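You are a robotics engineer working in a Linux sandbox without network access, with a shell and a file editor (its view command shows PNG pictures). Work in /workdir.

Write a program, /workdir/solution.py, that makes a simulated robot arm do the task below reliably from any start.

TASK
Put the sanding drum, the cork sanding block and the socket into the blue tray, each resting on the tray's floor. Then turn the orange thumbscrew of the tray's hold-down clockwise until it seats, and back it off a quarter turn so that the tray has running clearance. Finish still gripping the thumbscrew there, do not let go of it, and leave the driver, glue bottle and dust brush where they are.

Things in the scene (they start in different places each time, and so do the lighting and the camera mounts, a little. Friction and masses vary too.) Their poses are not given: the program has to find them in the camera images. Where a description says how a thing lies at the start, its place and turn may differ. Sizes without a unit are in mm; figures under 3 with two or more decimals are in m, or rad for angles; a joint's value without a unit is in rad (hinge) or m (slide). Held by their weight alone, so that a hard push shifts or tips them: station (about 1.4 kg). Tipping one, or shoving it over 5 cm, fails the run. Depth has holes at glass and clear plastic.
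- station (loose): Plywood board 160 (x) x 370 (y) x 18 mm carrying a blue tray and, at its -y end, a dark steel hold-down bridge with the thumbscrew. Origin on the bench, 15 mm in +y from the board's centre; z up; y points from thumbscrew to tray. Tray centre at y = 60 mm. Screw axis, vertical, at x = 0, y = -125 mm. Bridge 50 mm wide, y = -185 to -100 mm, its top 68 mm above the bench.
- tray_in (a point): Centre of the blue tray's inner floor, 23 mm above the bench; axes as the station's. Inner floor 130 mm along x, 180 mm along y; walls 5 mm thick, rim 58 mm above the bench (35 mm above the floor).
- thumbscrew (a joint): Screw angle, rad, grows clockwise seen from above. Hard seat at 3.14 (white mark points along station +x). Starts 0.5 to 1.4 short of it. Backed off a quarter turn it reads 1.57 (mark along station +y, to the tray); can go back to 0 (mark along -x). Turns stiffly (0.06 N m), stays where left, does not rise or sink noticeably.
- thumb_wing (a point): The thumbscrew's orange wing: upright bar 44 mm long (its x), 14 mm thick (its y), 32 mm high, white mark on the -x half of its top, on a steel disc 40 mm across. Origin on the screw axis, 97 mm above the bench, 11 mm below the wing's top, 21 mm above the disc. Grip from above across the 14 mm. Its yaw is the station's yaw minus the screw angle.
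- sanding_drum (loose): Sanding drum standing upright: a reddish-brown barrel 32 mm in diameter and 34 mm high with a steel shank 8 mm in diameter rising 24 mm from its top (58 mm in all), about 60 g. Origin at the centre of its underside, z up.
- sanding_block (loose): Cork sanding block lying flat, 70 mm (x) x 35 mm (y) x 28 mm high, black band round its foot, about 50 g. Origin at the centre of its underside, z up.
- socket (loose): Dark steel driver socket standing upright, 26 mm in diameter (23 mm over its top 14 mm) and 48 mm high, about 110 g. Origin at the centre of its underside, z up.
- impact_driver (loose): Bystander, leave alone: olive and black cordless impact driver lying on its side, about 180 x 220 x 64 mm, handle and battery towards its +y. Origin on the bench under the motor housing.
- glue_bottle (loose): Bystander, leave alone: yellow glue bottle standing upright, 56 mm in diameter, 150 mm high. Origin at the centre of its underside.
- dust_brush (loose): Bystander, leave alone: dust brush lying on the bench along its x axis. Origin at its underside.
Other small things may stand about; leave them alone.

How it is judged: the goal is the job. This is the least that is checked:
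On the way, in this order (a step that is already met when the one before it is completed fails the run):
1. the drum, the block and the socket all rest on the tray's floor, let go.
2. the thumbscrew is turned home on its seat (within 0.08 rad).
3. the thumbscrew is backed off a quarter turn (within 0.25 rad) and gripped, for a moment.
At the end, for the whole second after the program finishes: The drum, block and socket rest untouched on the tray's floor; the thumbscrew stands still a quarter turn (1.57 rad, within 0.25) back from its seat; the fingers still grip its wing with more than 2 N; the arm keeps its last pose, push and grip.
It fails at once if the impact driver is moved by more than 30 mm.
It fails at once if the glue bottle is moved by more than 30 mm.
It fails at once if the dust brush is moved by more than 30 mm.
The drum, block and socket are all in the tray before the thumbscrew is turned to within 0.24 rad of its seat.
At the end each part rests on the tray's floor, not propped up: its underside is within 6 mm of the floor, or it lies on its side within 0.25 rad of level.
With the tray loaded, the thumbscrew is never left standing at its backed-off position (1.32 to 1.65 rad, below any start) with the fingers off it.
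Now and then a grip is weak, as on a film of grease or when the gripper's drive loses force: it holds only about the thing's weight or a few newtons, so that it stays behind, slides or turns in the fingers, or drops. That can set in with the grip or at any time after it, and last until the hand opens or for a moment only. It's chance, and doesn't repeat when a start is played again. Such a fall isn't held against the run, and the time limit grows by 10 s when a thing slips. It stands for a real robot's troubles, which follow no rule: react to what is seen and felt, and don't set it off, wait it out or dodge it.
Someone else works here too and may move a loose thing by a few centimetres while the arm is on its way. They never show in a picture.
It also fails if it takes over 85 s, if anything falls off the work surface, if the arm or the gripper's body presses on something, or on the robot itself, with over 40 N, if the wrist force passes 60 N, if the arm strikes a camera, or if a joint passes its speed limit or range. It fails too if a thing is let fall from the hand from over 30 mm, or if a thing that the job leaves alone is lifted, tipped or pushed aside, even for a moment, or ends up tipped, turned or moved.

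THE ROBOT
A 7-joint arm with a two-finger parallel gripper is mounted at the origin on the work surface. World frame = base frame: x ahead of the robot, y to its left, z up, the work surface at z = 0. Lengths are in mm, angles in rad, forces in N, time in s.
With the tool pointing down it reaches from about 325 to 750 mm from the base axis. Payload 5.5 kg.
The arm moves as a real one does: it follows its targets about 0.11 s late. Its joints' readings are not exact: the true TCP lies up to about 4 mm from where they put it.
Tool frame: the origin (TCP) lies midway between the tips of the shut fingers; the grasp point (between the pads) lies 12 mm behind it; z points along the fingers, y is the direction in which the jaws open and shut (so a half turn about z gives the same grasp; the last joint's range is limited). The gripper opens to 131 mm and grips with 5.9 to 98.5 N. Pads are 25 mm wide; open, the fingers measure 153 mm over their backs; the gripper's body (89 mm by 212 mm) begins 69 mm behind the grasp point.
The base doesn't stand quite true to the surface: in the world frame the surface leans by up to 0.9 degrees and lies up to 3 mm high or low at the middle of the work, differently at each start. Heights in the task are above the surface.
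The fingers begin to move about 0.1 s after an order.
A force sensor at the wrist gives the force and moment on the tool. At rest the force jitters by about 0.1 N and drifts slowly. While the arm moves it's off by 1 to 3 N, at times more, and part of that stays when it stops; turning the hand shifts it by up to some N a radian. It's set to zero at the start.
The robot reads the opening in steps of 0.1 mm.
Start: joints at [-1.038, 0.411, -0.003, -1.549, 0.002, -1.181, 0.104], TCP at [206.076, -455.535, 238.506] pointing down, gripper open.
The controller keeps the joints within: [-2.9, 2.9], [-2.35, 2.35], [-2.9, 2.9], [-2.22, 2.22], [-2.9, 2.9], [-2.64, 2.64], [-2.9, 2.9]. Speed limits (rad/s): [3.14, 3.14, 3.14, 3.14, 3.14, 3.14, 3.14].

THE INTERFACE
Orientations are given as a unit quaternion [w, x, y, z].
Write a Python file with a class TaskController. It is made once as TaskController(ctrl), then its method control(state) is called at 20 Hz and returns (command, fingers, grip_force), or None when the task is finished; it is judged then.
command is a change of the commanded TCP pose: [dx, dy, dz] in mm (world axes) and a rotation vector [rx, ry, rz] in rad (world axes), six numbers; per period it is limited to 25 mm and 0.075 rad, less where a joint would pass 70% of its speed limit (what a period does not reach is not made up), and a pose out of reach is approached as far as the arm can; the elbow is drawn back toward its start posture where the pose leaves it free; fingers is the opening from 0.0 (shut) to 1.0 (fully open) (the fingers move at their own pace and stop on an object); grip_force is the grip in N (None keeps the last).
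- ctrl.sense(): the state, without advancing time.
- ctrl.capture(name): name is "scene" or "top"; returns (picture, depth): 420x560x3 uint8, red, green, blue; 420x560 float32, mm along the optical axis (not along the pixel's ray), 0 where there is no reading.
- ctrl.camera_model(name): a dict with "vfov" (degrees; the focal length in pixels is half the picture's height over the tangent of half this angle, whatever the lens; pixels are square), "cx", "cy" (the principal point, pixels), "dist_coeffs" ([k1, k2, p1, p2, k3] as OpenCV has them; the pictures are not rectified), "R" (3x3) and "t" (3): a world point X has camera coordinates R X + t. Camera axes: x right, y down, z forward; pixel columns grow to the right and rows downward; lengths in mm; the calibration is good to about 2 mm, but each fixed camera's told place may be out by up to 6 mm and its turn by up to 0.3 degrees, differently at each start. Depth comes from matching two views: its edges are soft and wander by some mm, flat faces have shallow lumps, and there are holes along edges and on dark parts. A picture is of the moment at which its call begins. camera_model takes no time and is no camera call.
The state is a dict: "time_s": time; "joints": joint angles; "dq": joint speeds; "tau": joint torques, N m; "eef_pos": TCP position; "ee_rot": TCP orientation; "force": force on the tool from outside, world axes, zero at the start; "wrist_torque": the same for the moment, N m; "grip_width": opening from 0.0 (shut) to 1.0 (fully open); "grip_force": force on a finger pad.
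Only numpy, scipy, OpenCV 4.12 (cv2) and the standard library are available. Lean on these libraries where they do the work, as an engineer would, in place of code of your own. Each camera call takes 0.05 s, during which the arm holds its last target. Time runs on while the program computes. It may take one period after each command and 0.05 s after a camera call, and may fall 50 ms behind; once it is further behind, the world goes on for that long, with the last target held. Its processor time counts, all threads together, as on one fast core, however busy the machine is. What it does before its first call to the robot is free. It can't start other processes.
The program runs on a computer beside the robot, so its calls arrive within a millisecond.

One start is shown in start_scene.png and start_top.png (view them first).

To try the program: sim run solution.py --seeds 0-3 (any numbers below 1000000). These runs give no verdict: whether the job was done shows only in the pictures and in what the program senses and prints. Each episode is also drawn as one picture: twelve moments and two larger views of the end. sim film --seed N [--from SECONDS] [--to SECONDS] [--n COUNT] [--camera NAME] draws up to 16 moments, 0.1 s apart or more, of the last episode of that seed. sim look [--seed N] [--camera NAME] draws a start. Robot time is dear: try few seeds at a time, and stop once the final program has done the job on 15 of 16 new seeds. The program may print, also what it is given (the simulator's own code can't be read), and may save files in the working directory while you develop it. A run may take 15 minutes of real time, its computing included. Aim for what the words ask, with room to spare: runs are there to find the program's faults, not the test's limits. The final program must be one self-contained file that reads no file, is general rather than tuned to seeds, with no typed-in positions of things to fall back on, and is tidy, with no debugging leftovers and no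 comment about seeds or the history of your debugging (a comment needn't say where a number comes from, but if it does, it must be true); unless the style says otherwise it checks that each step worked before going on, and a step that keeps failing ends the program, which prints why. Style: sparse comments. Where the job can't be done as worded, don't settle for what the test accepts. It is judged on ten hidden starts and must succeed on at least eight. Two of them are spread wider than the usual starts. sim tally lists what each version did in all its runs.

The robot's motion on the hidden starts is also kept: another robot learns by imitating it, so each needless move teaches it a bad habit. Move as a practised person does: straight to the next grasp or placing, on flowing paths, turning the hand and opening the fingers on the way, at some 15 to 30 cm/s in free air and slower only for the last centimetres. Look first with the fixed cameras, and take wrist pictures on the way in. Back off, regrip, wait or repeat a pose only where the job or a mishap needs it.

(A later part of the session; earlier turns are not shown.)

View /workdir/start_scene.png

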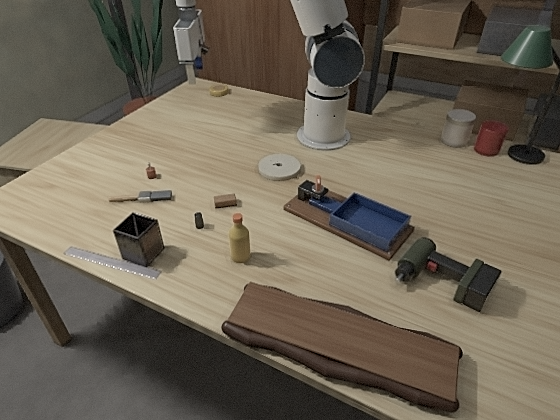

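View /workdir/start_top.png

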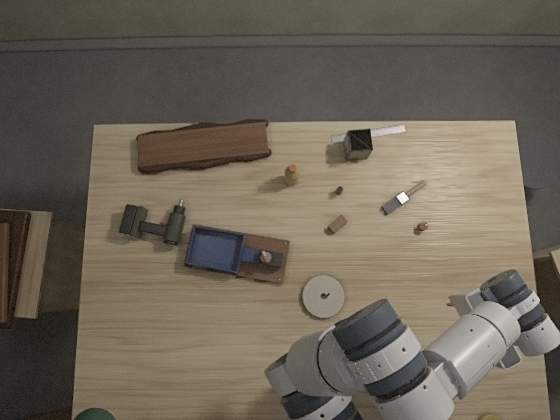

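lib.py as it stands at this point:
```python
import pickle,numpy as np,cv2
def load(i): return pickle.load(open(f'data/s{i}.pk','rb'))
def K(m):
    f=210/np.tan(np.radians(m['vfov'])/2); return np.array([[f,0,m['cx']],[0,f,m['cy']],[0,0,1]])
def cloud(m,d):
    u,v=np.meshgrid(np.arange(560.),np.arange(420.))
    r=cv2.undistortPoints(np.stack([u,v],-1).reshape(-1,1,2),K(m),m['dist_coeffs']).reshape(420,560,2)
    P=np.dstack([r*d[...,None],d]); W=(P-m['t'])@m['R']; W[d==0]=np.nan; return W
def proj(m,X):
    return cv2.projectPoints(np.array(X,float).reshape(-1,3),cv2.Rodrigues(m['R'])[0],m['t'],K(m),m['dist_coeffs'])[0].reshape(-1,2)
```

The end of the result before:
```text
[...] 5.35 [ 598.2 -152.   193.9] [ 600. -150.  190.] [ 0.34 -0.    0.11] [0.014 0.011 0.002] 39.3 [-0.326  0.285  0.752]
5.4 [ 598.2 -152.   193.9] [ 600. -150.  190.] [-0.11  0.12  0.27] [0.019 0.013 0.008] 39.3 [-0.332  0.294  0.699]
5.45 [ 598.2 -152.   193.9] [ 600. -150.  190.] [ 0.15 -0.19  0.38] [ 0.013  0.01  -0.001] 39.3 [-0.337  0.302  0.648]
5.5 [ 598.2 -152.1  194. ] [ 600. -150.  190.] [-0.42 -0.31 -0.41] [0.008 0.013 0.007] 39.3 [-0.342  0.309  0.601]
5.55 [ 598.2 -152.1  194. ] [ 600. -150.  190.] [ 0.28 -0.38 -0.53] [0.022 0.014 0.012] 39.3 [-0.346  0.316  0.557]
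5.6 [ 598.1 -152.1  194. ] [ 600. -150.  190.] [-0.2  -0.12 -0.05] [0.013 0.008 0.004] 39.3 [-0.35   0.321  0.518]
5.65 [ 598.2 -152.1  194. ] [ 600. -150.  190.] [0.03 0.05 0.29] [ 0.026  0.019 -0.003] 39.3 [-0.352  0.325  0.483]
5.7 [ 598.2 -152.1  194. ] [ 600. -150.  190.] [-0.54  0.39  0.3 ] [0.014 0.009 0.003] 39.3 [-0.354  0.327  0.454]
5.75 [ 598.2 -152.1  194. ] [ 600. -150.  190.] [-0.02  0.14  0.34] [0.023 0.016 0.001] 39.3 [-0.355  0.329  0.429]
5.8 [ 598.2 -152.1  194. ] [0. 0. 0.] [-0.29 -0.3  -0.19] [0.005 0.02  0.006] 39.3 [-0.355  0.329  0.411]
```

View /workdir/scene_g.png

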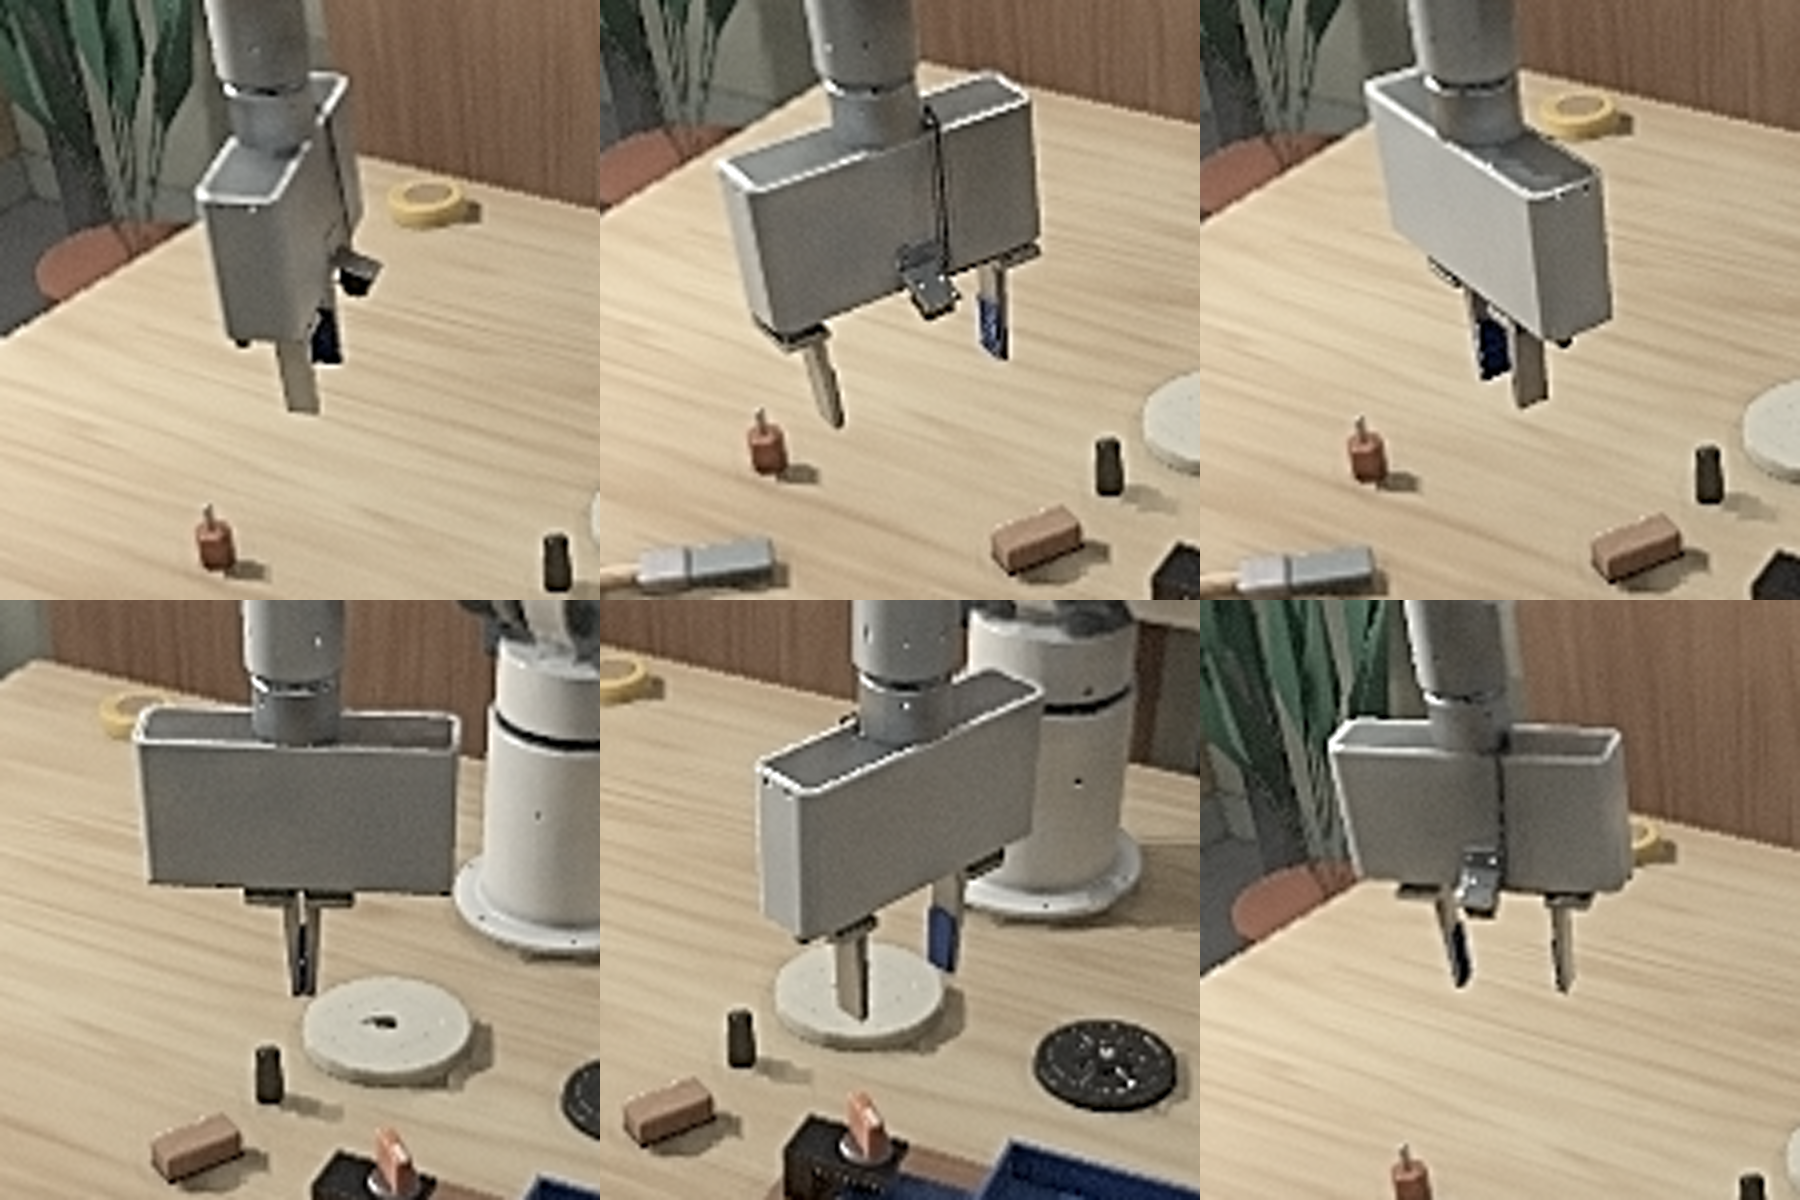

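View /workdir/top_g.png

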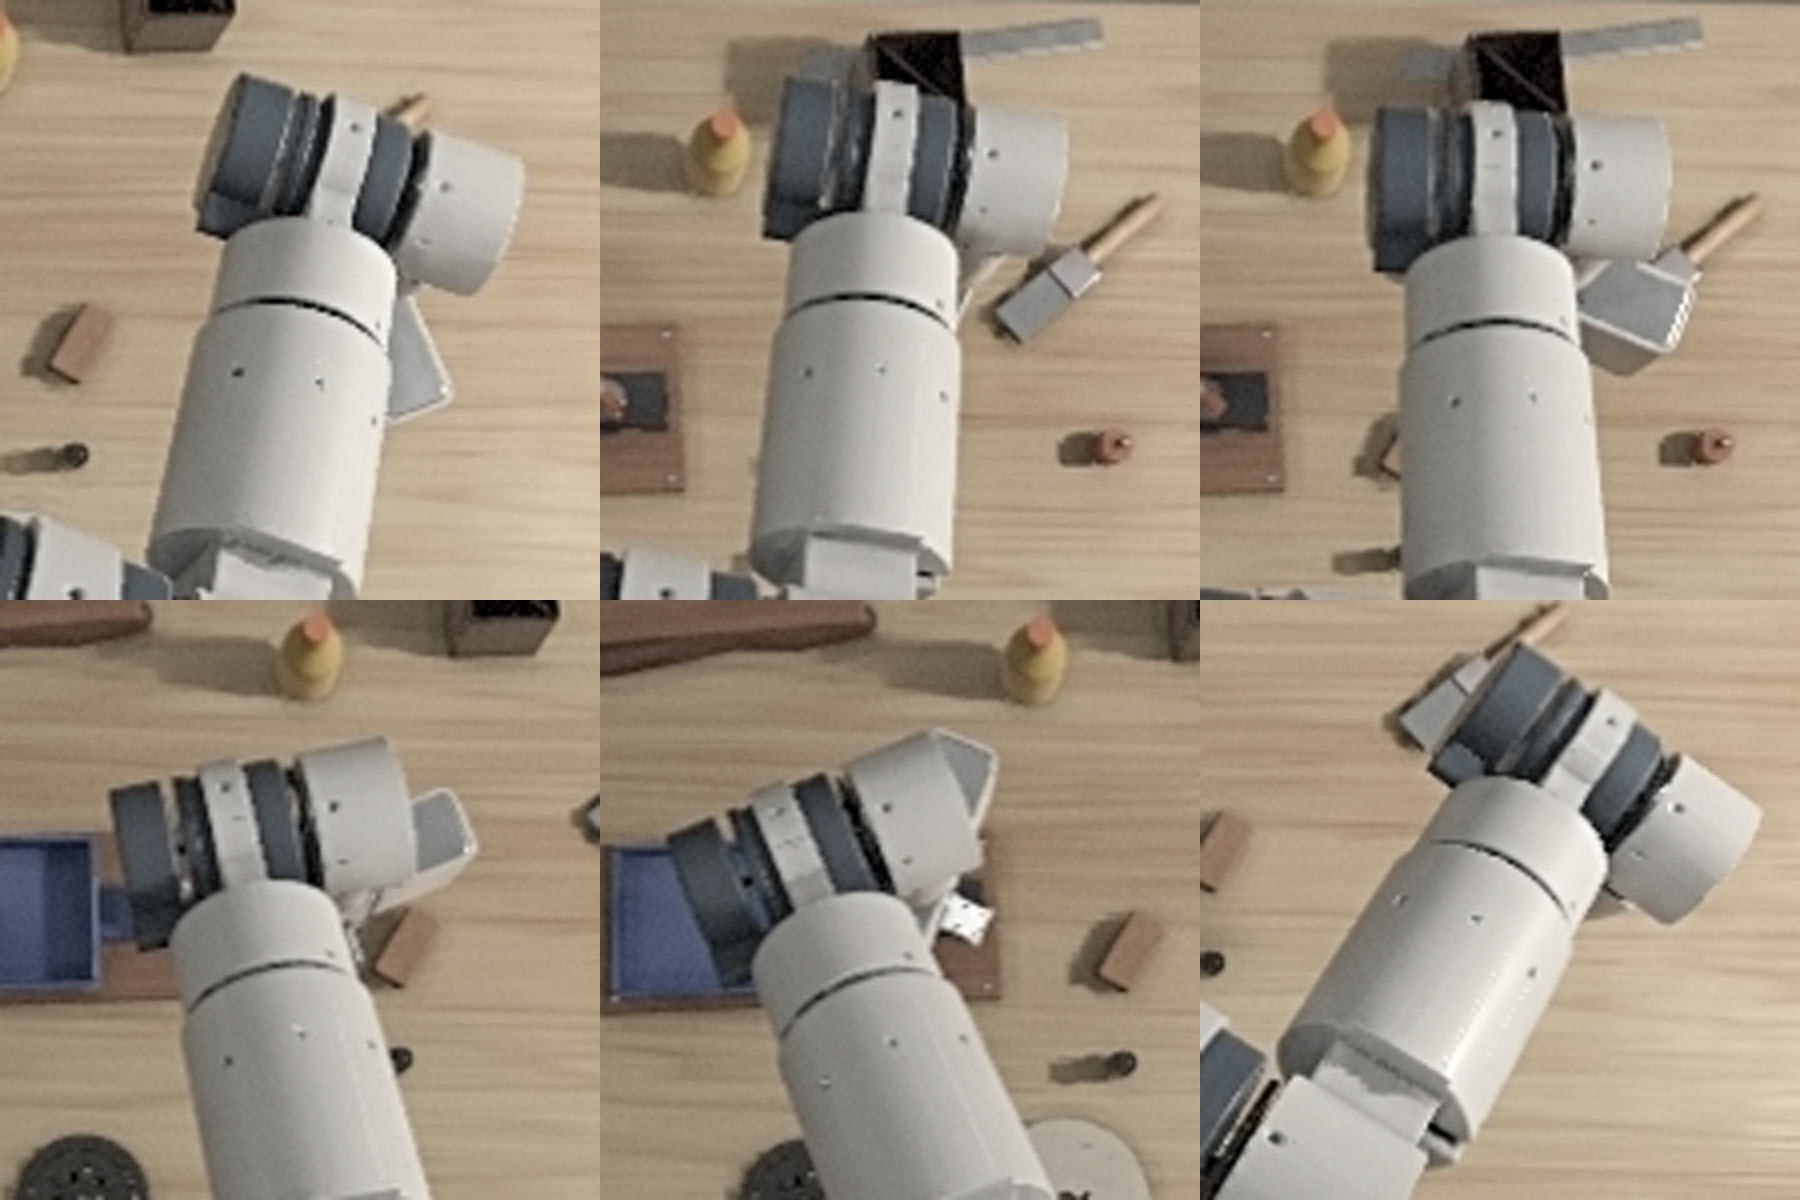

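```bash
cd /workdir; cat > v5.py <<'E'
from lib import *
import glob
from scipy.spatial.transform import Rotation as Ro
def rot(q): return Ro.from_quat(np.r_[q[1:],q[0]]).as_matrix()
rows=[]
for f in sorted(glob.glob('probe/*'))[:2]:
  d=pickle.load(open(f,'rb'))
  img=np.full((800,1800,3),255,np.uint8)
  cols=[(255,0,0),(0,160,0),(0,0,255),(200,0,200),(0,170,200),(0,0,0)];k=0
  for tag,nn,st,(im,dp) in d['shots']:
    if nn=='scene' and tag=='still':
        W=cloud(d['m'][nn],dp).reshape(-1,3); T=(W-st['eef_pos'])@rot(st['ee_rot'])
        T=T[(abs(T[:,0])<100)&(abs(T[:,1])<140)&(T[:,2]<30)&(T[:,2]>-330)]
        for p in T:
            cv2.circle(img,(int(220+2*p[0]),int(720+2*p[2])),1,cols[k],-1)
            cv2.circle(img,(int(780+2*p[1]),int(720+2*p[2])),1,cols[k],-1)
            if -190<p[2]<-80: cv2.circle(img,(int(1450+3*p[0]),int(400+3*p[1])),1,cols[k],-1)
        k+=1
  for z in range(0,-350,-50): cv2.line(img,(0,720+2*z),(1100,720+2*z),(150,150,150))
  for x in range(-100,101,50):
     cv2.line(img,(220+2*x,0),(220+2*x,800),(150,150,150));cv2.line(img,(780+2*x,0),(780+2*x,800),(150,150,150));cv2.line(img,(1450+3*x,0),(1450+3*x,800),(150,150,150));cv2.line(img,(1150,400+3*x),(1800,400+3*x),(150,150,150))
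  rows.append(img)
cv2.imwrite('o.png',np.vstack(rows))
E
python3 v5.py
```

View /workdir/o.png

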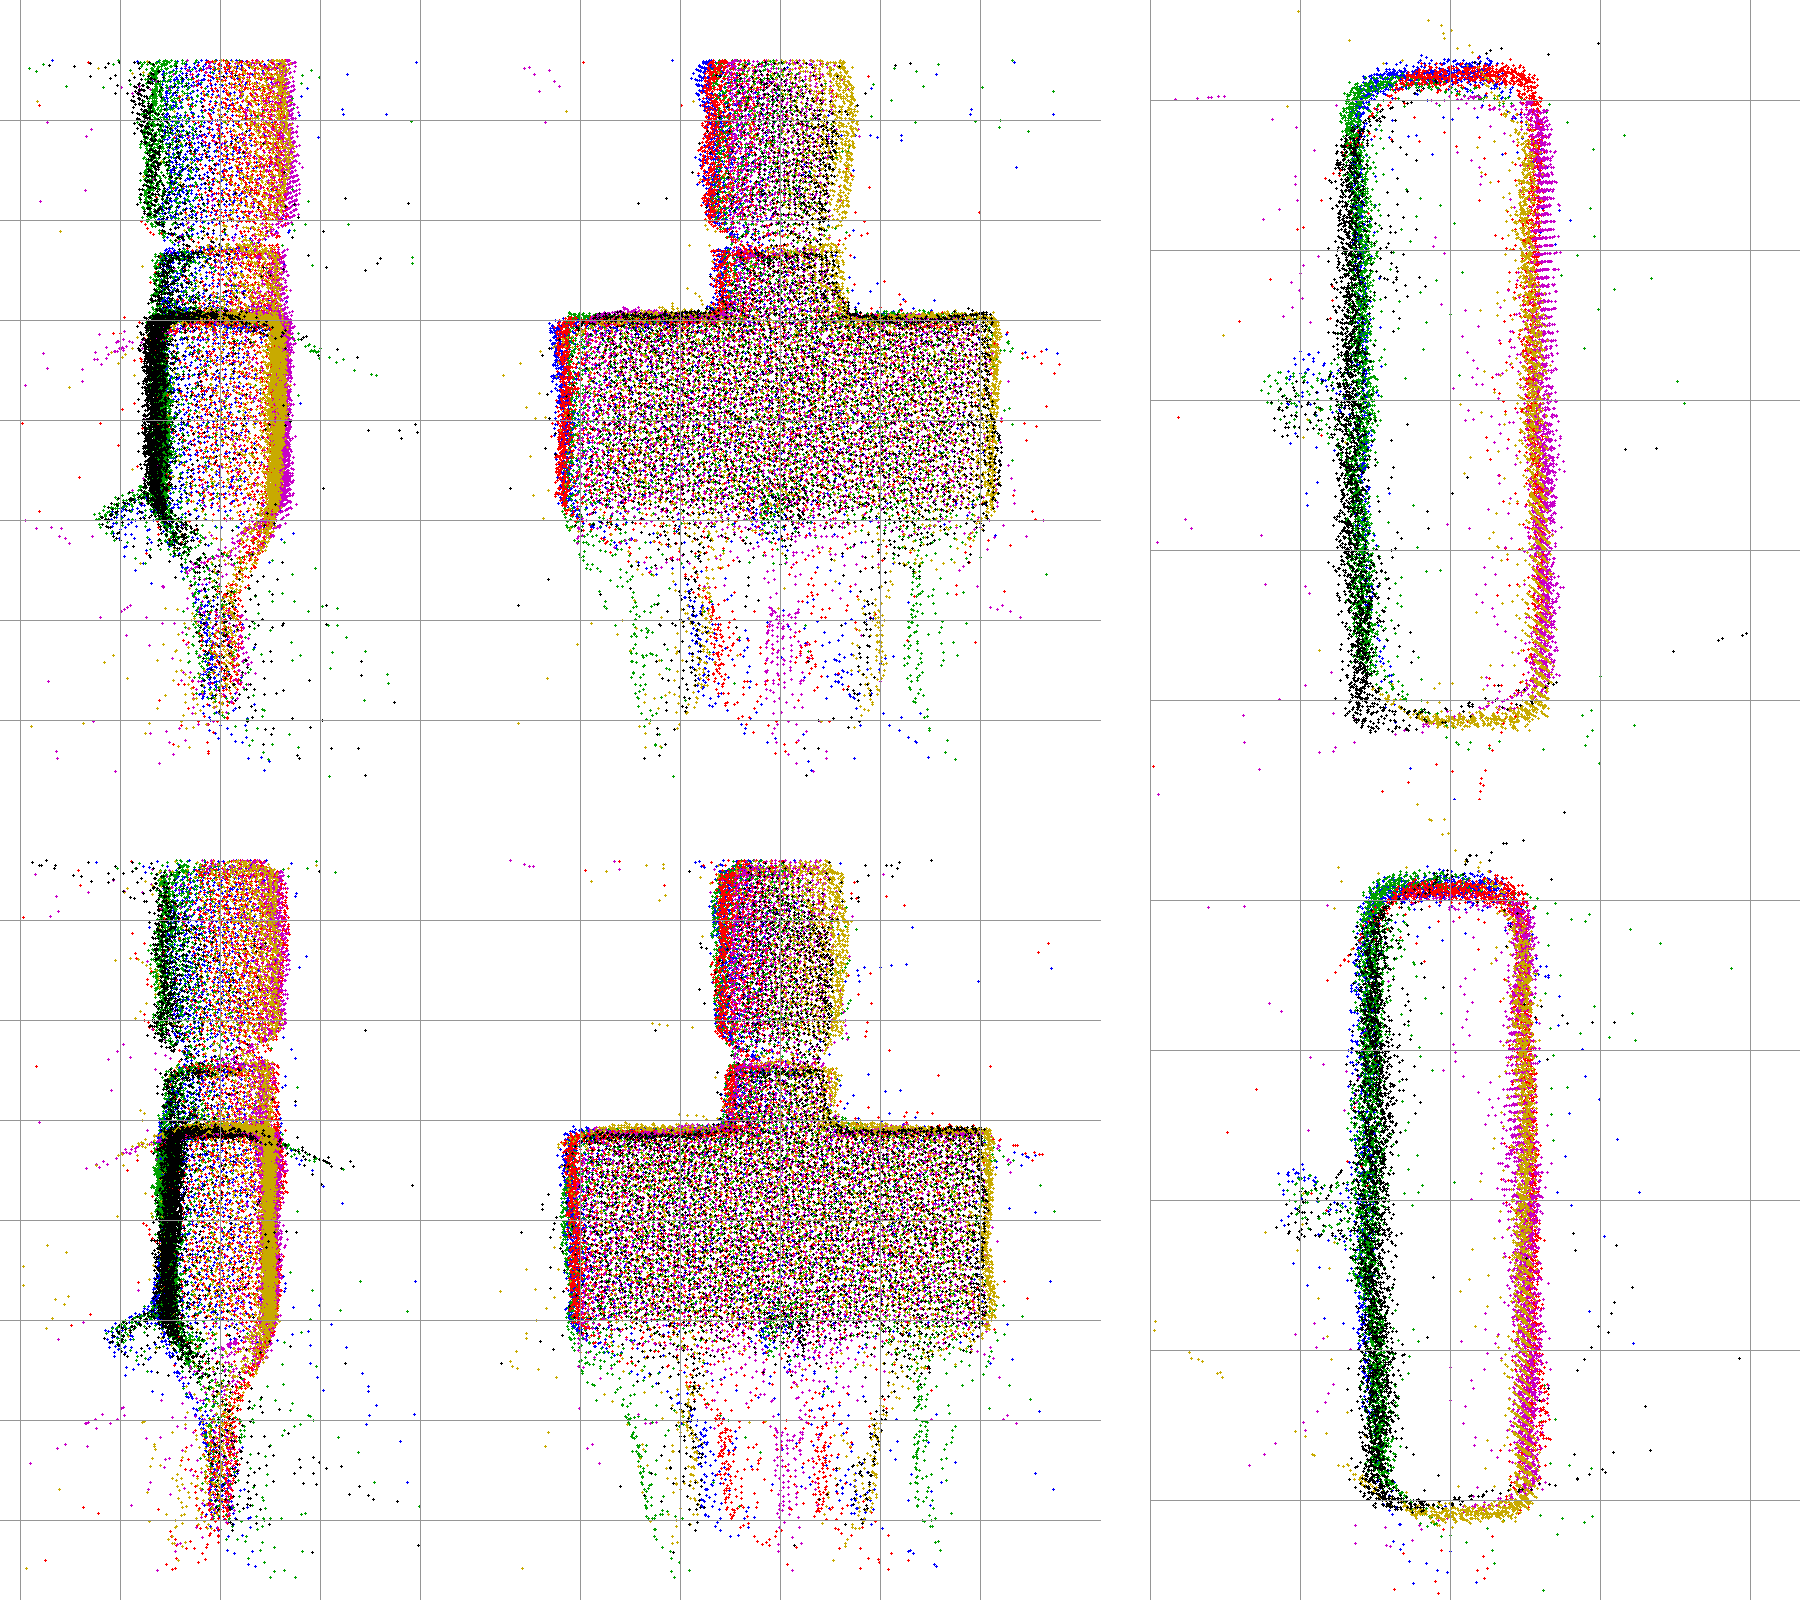

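```bash
cd /workdir; cat > v6.py <<'E'
from lib import *
import glob
from scipy.optimize import least_squares
from scipy.spatial.transform import Rotation as Ro
np.set_printoptions(precision=1,suppress=True,linewidth=200)
def rot(q): return Ro.from_quat(np.r_[q[1:],q[0]]).as_matrix()
def sdf(T,g):
    hx,hy,zt,r=g; rr=5
    q=np.c_[abs(T[:,0])-hx+rr,abs(T[:,1])-hy+rr,zt-T[:,2]+rr]
    b=np.linalg.norm(np.maximum(q,0),axis=1)+np.minimum(q.max(1),0)-rr
    return np.where(T[:,2]<-245,np.hypot(T[:,0],T[:,1])-r,b)
S=[]
for e,f in enumerate(sorted(glob.glob('probe/*'))):
  d=pickle.load(open(f,'rb'))
  for tag,nn,st,(im,dp) in d['shots']:
    if nn=='scene':
        v=cv2.erode(((dp>0)&(cv2.dilate(dp,np.ones((3,3)))-dp<25)).astype(np.uint8),np.ones((3,3)))>0
        W=cloud(d['m'][nn],dp)[v]; R=rot(st['ee_rot']);T=(W-st['eef_pos'])@R
        ok=(abs(T[:,0])<50)&(abs(T[:,1])<125)&(((T[:,2]<-120)&(T[:,2]>-215)&(abs(T[:,1])>40))|((T[:,2]<-255)&(T[:,2]>-310)&(abs(T[:,1])<50))|((T[:,2]<-125)&(T[:,2]>-180)))
        S.append((e,tag,T[ok],R,st))
def res(x): return np.concatenate([sdf(T-x[4+3*e:7+3*e]@R,x[:4]) for e,tag,T,R,st in S if tag=='still']+[[.1*x[6::3].sum()]])
x=least_squares(res,np.r_[27,105,-196,33,np.zeros(12)],loss='soft_l1',f_scale=2).x
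print(x[:4],x[4:].reshape(4,3))
for e,tag,T,R,st in S:
    r=least_squares(lambda t:sdf(T-t@R,x[:4]),np.zeros(3),loss='soft_l1',f_scale=2)
    print(e,tag,len(T),r.x,r.fun.std().round(1),st['eef_pos'])
E
python3 v6.py
```

```text
[  28.   105.7 -227.    32.6] [[  2.7   1.3 -25.9]
 [ -2.   -2.1 -32.8]
 [ -4.8   0.3 -20.1]
 [ -1.2   4.  -30.8]]
0 mov 900 [  3.8   3.7 -23.8] 2.5 [ 333.5 -372.4  227.5]
0 still 1315 [  2.    2.  -26.9] 2.3 [ 520.  -250.6  203.7]
0 mov 1676 [  2.1   2.6 -27.1] 2.2 [ 541.9 -224.2  201.3]
0 still 2282 [  1.5   1.7 -25.4] 2.3 [ 599.6 -151.1  191.9]
0 mov 1753 [  1.4   1.6 -24.6] 1.9 [ 598.2 -151.6  193.7]
0 still 1761 [  1.9   2.3 -26.9] 1.7 [ 599.2 -152.1  196.4]
0 mov 2112 [  2.2   0.8 -26.2] 1.9 [ 572.8 -104.5  191.1]
0 still 2312 [  3.8  -0.7 -25.4] 2.1 [518.7  -2.  194.8]
0 mov 2347 [  3.3   0.7 -25.2] 2.0 [520.9  25.  193.4]
0 still 2197 [  3.    0.2 -25.4] 2.3 [519.6  98.2 193.7]
0 mov 1402 [  3.2   0.5 -25.9] 2.0 [488.  -84.2 193.6]
0 still 1784 [  5.2  -0.8 -25.5] 2.9 [ 449.3 -301.1  193.7]
1 mov 809 [-2.5 -2.5 10. ] 5.6 [ 333.3 -372.7  227.6]
1 still 1360 [-1.9 -2.4  9. ] 5.8 [ 522.  -253.5  205.8]
1 mov 1763 [ -1.6  -2.1 -33.3] 2.2 [ 543.9 -227.2  203.5]
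1 still 2367 [ -0.9  -2.2 -33.4] 2.3 [ 601.6 -154.   194. ]
1 mov 1750 [ -2.6  -1.8 -33.2] 2.0 [ 600.2 -154.5  195.9]
1 still 1814 [ -2.   -2.  -33.5] 2.1 [ 601.2 -155.   198.6]
1 mov 2068 [ -2.2  -3.8 -34. ] 2.1 [ 574.7 -107.4  193.2]
1 still 2331 [ -1.7  -1.3 -32.6] 2.3 [520.7  -4.9 196.9]
1 mov 2395 [ -0.4  -3.  -32.8] 2.1 [523.1  22.1 195.6]
1 still 2290 [ -2.4  -2.1 -31.4] 1.7 [521.5  95.3 195.8]
1 mov 1417 [-2.4 -1.8  1. ] 5.6 [490.  -87.2 195.7]
1 still 1808 [-1.6 -5.6  9.5] 4.7 [ 451.3 -304.   195.9]
2 mov 974 [ -6.    1.1 -22.2] 3.0 [ 333.3 -372.5  227.2]
2 still 1376 [ -5.8   1.9 -21.5] 2.3 [ 521.5 -252.8  202.5]
2 mov 1781 [ -6.2   0.9 -20.4] 2.0 [ 543.4 -226.5  200. ]
2 still 2343 [ -6.4   0.7 -20.8] 2.4 [ 601.1 -153.3  190.6]
2 mov 1803 [ -5.1  -0.1 -20.3] 1.9 [ 599.7 -153.8  192.5]
2 still 1849 [ -5.5  -0.2 -20.1] 1.8 [ 600.7 -154.3  195.2]
2 mov 2123 [ -4.8  -1.4 -20.1] 2.0 [ 574.2 -106.5  189.8]
2 still 2297 [ -3.5  -2.2 -20.2] 2.4 [520.2  -4.2 193.5]
2 mov 2369 [ -3.1  -0.8 -20.1] 2.2 [522.4  22.8 192.1]
2 still 2285 [ -3.2  -0.5 -19.5] 1.8 [521.1  96.  192.5]
2 mov 1345 [ -5.4   1.4 -19.3] 2.2 [489.5 -86.5 192.3]
2 still 1911 [ -4.5   0.3 -18.4] 2.7 [ 450.8 -303.3  192.5]
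3 mov 813 [ -2.7   5.8 -33.5] 2.5 [ 333.5 -372.2  227.1]
3 still 1164 [ -1.3   5.8 -32.2] 2.6 [ 519.7 -249.9  200.4]
3 mov 1499 [ -2.2   4.8 -32.1] 2.3 [ 541.6 -223.5  197.9]
3 still 2023 [ -3.7   5.5 -30.3] 2.2 [ 599.3 -150.4  188.6]
3 mov 1559 [ -2.5   3.9 -30.6] 2.1 [ 597.9 -150.9  190.3]
3 still 1590 [ -1.9   3.8 -31.2] 1.8 [ 598.9 -151.4  193.1]
3 mov 1977 [-1.8  3.7  4.8] 5.8 [ 572.5 -103.5  187.7]
3 still 2199 [ -0.7   2.6 -30.6] 2.2 [518.4  -1.3 191.5]
3 mov 2232 [-0.   1.  10.1] 5.0 [520.4  25.7 190. ]
3 still 2063 [-0.1  2.5  8.3] 5.8 [519.3  99.  190.5]
3 mov 1281 [-2.4  6.2  9.9] 5.7 [487.6 -83.5 190.2]
3 still 1747 [ -0.1   3.6 -31.2] 2.9 [ 449.1 -300.4  190.4]
```

```bash
cd /workdir; cat > per.py <<'E'
import cv2
import numpy as np
from numpy.lib.stride_tricks import sliding_window_view
from scipy.spatial import ConvexHull
from scipy.spatial.transform import Rotation

class Solid:
    """A convex body, held as its corners and its face planes."""

    def __init__(self, corners):
        self.corners = np.array(corners, float)
        planes = np.unique(ConvexHull(self.corners).equations.round(5), axis=0).astype(np.float32)
        self.normals, self.offsets = planes[:, :3], planes[:, 3:]


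def box(x, y, z):
    x, y = [(-s, s) if np.isscalar(s) else s for s in (x, y)]
    return Solid([(i, j, k) for i in x for j in y for k in z])


def cylinder(radius, z, y=0.0, sides=16):
    angles = np.arange(sides) * 2 * np.pi / sides
    return Solid([(radius * np.cos(a), y + radius * np.sin(a), k) for a in angles for k in z])


def on_side(shape, length, radius):
    return [Solid(s.corners[:, ::-1] + (-length / 2, 0, radius)) for s in shape]


def distance(shape, points):
    """Signed distance of points from a union of solids (short near corners)."""
    points = np.asarray(points, np.float32).T
    return np.min([(s.normals @ points + s.offsets).max(0) for s in shape], axis=0)

def rot_z(yaw):
    c, s = np.cos(yaw), np.sin(yaw)
    return np.array([[c, -s, 0], [s, c, 0], [0, 0, 1]])

def to_world(pose, points):
    return np.asarray(points, float) @ rot_z(pose[3]).T + pose[:3]

def to_local(pose, points):
    return (np.asarray(points) - pose[:3]) @ rot_z(pose[3])

STATION = [box(80, (-200, 170), (0, 18)), box(70, (-35, 155), (0, 23)),
           box((-70, -65), (-35, 155), (18, 58)), box((65, 70), (-35, 155), (18, 58)),
           box(70, (-35, -30), (18, 58)), box(70, (150, 155), (18, 58)),
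           box(25, (-140, -35), (18, 40)), box(25, (-185, -100), (56, 68)), box(25, (-185, -150), (18, 68)),
           cylinder(20, (68, 76), y=-125, sides=8)]
E
cat > t1.py <<'E'
from lib import *
from per import *
from scipy.optimize import least_squares
np.set_printoptions(precision=2,suppress=True,linewidth=200)
acc={n:[] for n in('top','scene')}
def level(m,dp):
    W=cloud(m,dp); reg=(W[...,0]>250)&(W[...,0]<750)&(abs(W[...,1])<500); ok=reg&(abs(W[...,2])<20)
    for it in range(4):
      A=np.c_[W[ok][:,:2]-[500,0],np.ones(ok.sum())]; p=np.linalg.lstsq(A,W[ok][:,2],rcond=None)[0]
      ok=reg&(abs(W[...,2]-(W[...,:2]-[500,0])@p[:2]-p[2])<7)
    R=Rotation.align_vectors([[0,0,1]],[[-p[0],-p[1],1]])[0].as_matrix()
    return (W-[500,0,p[2]])@R.T+[500,0,0]
for i in range(16):
  d=load(i); out=[]
  for n in('top','scene'):
   for k in range(2):
    im,dp=d[n][k]; W=level(d[n+'_m'],dp); f=im.astype(float)
    if n=='top' and k==0:
        bl=(f[...,2]>1.25*f[...,0]+3)&(W[...,2]>10)&(W[...,2]<70)
        nn,lab,st,_=cv2.connectedComponentsWithStats(bl.astype(np.uint8)); P=W[lab==1+st[1:,4].argmax()][:,:2]
        c=P.mean(0); ax=np.linalg.eigh(np.cov(P.T))[1][:,1]; ax*=np.sign(ax[1]); x=np.r_[c-47*ax,0,np.arctan2(-ax[0],ax[1])]; x0=x.copy()
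    P=W[(W[...,2]>10)]; P=P[distance(STATION,to_local(x,P))<15]
    r=least_squares(lambda q:distance(STATION,to_local(np.r_[q[:2],0,q[2]/100],P)),x[[0,1,3]]*[1,1,100],loss='cauchy',f_scale=3,diff_step=None,jac=lambda q:np.array([(distance(STATION,to_local(np.r_[(q+e)[:2],0,(q+e)[2]/100],P))-distance(STATION,to_local(np.r_[(q-e)[:2],0,(q-e)[2]/100],P))) for e in np.eye(3)*.5]).T)
    x=np.r_[r.x[:2],0,r.x[2]/100]; out.append(r.x)
    L=to_local(x,W.reshape(-1,3)); ok=(abs(L[:,0])<100)&(abs(L[:,1]+15)<210)&(L[:,2]<130); acc[n].append(np.c_[L[ok],im.reshape(-1,3)[ok]])
  print(i,x0[[0,1,3]]*[1,1,100]-out[0],out[0],out[1]-out[0],out[2]-out[0],out[3]-out[2])
img=np.full((1300,1700,3),255,np.uint8)
for j,n in enumerate(acc):
    L=np.vstack(acc[n]); 
    img[(400+L[:,0]*3.9).astype(int)//2*1+j*400,(900+L[:,1]*3.9).astype(int)//2]=L[:,:2:-1]
    s=L[abs(L[:,0])<30]; img[(1250-s[:,2]*3).astype(int).clip(0,1299),(450+s[:,1]*2).astype(int)+j*850-j*50]=s[:,:2:-1]
    s=L[(L[:,1]<-50)&(L[:,1]>-90)]; img[(380+j*400-s[:,2]*3).astype(int).clip(0,1299),(1300+s[:,0]*3).astype(int)]=s[:,:2:-1]
    print(n,np.median(s[abs(s[:,0])<15,2]))
cv2.imwrite('o.png',img)
E
python3 t1.py
```

View /workdir/o.png

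```text
0 [ 1.18  0.41 -0.95] [510.87 148.35 -34.62] [ 0.93  0.71 -0.33] [-9.63 -1.31 -0.2 ] [-0.32  0.38 -0.46]
1 [ 0.65  1.52 -3.61] [616.48 260.64  31.9 ] [-0.32  0.43  0.35] [  3.35 -12.15  -0.68] [ 0.49  0.38 -0.59]
2 [ 1.12  3.1  -1.09] [546.35 210.29   5.66] [-0.55  0.17 -0.46] [ 1.51  1.5  -0.16] [ 0.05 -0.12 -0.03]
3 [ 2.3   2.31 -3.13] [621.72 203.66 -28.01] [1.45 0.05 0.74] [-9.32  2.27 -1.32] [-0.22  0.46 -0.17]
4 [ 1.05  1.23 -3.47] [621.84  80.86 -29.44] [-0.79  0.74 -0.32] [-2.   -0.99  1.05] [0.31 0.42 0.24]
5 [ 0.89  4.74 -4.14] [635.49 279.56  21.17] [-0.3  -0.27 -0.  ] [ 0.81 -1.04 -1.71] [-0.11 -0.02  0.16]
6 [-0.21  3.64 -0.29] [547.93 305.01 -19.15] [-0.48 -1.25  0.32] [-4.13  3.01 -0.83] [-0.28 -0.17  0.06]
7 [-11.56  29.49   1.65] [514.49 161.52 -18.87] [11.27 -4.71 10.66] [18.47 -5.43  9.38] [-0.27  1.08 -0.06]
8 [ 2.04  3.94 -1.21] [545.27 286.31 -15.35] [ 0.2   0.48 -0.65] [ 1.47 -3.34 -0.54] [-0.3  -0.96  0.13]
9 [ 2.34 -2.3  -4.61] [637.74  75.62  20.02] [ 1.07  0.26 -1.05] [-13.01  -1.77  -2.18] [-1.52  0.02  1.08]
10 [-0.64  3.84  0.2 ] [496.79 288.6  -33.12] [-0.79 -1.19  0.53] [ 2.53 -7.38 -0.49] [ 0.45  0.13 -0.28]
11 [ 2.51  1.91 -1.84] [618.02 178.68 -23.29] [0.17 0.34 0.21] [-0.07 -4.74  0.03] [0.32 0.56 0.07]
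12 [-3.02 11.   -4.46] [513.75 255.3  -24.53] [ 0.19 -1.14  0.11] [ 1.5   2.67 -0.85] [-0.18 -0.48  0.45]
13 [ 3.19  8.35 -1.49] [578.73 325.28 -17.15] [-0.17 -0.24 -0.69] [-9.38 -4.45  0.45] [-0.4  -0.72 -1.1 ]
14 [ 1.35 11.93 -5.4 ] [527.24 308.99 -32.89] [ 0.8  -0.49  0.66] [-0.88 -1.95 -0.73] [-0.1  -0.06 -0.12]
15 [ 1.55 -2.28 -3.67] [596.45 134.28  26.08] [ 0.8  -0.33 -1.48] [-1.68 -7.39 -2.19] [0.26 1.07 0.54]
top 35.4608261725432
scene 35.55593860460502
```

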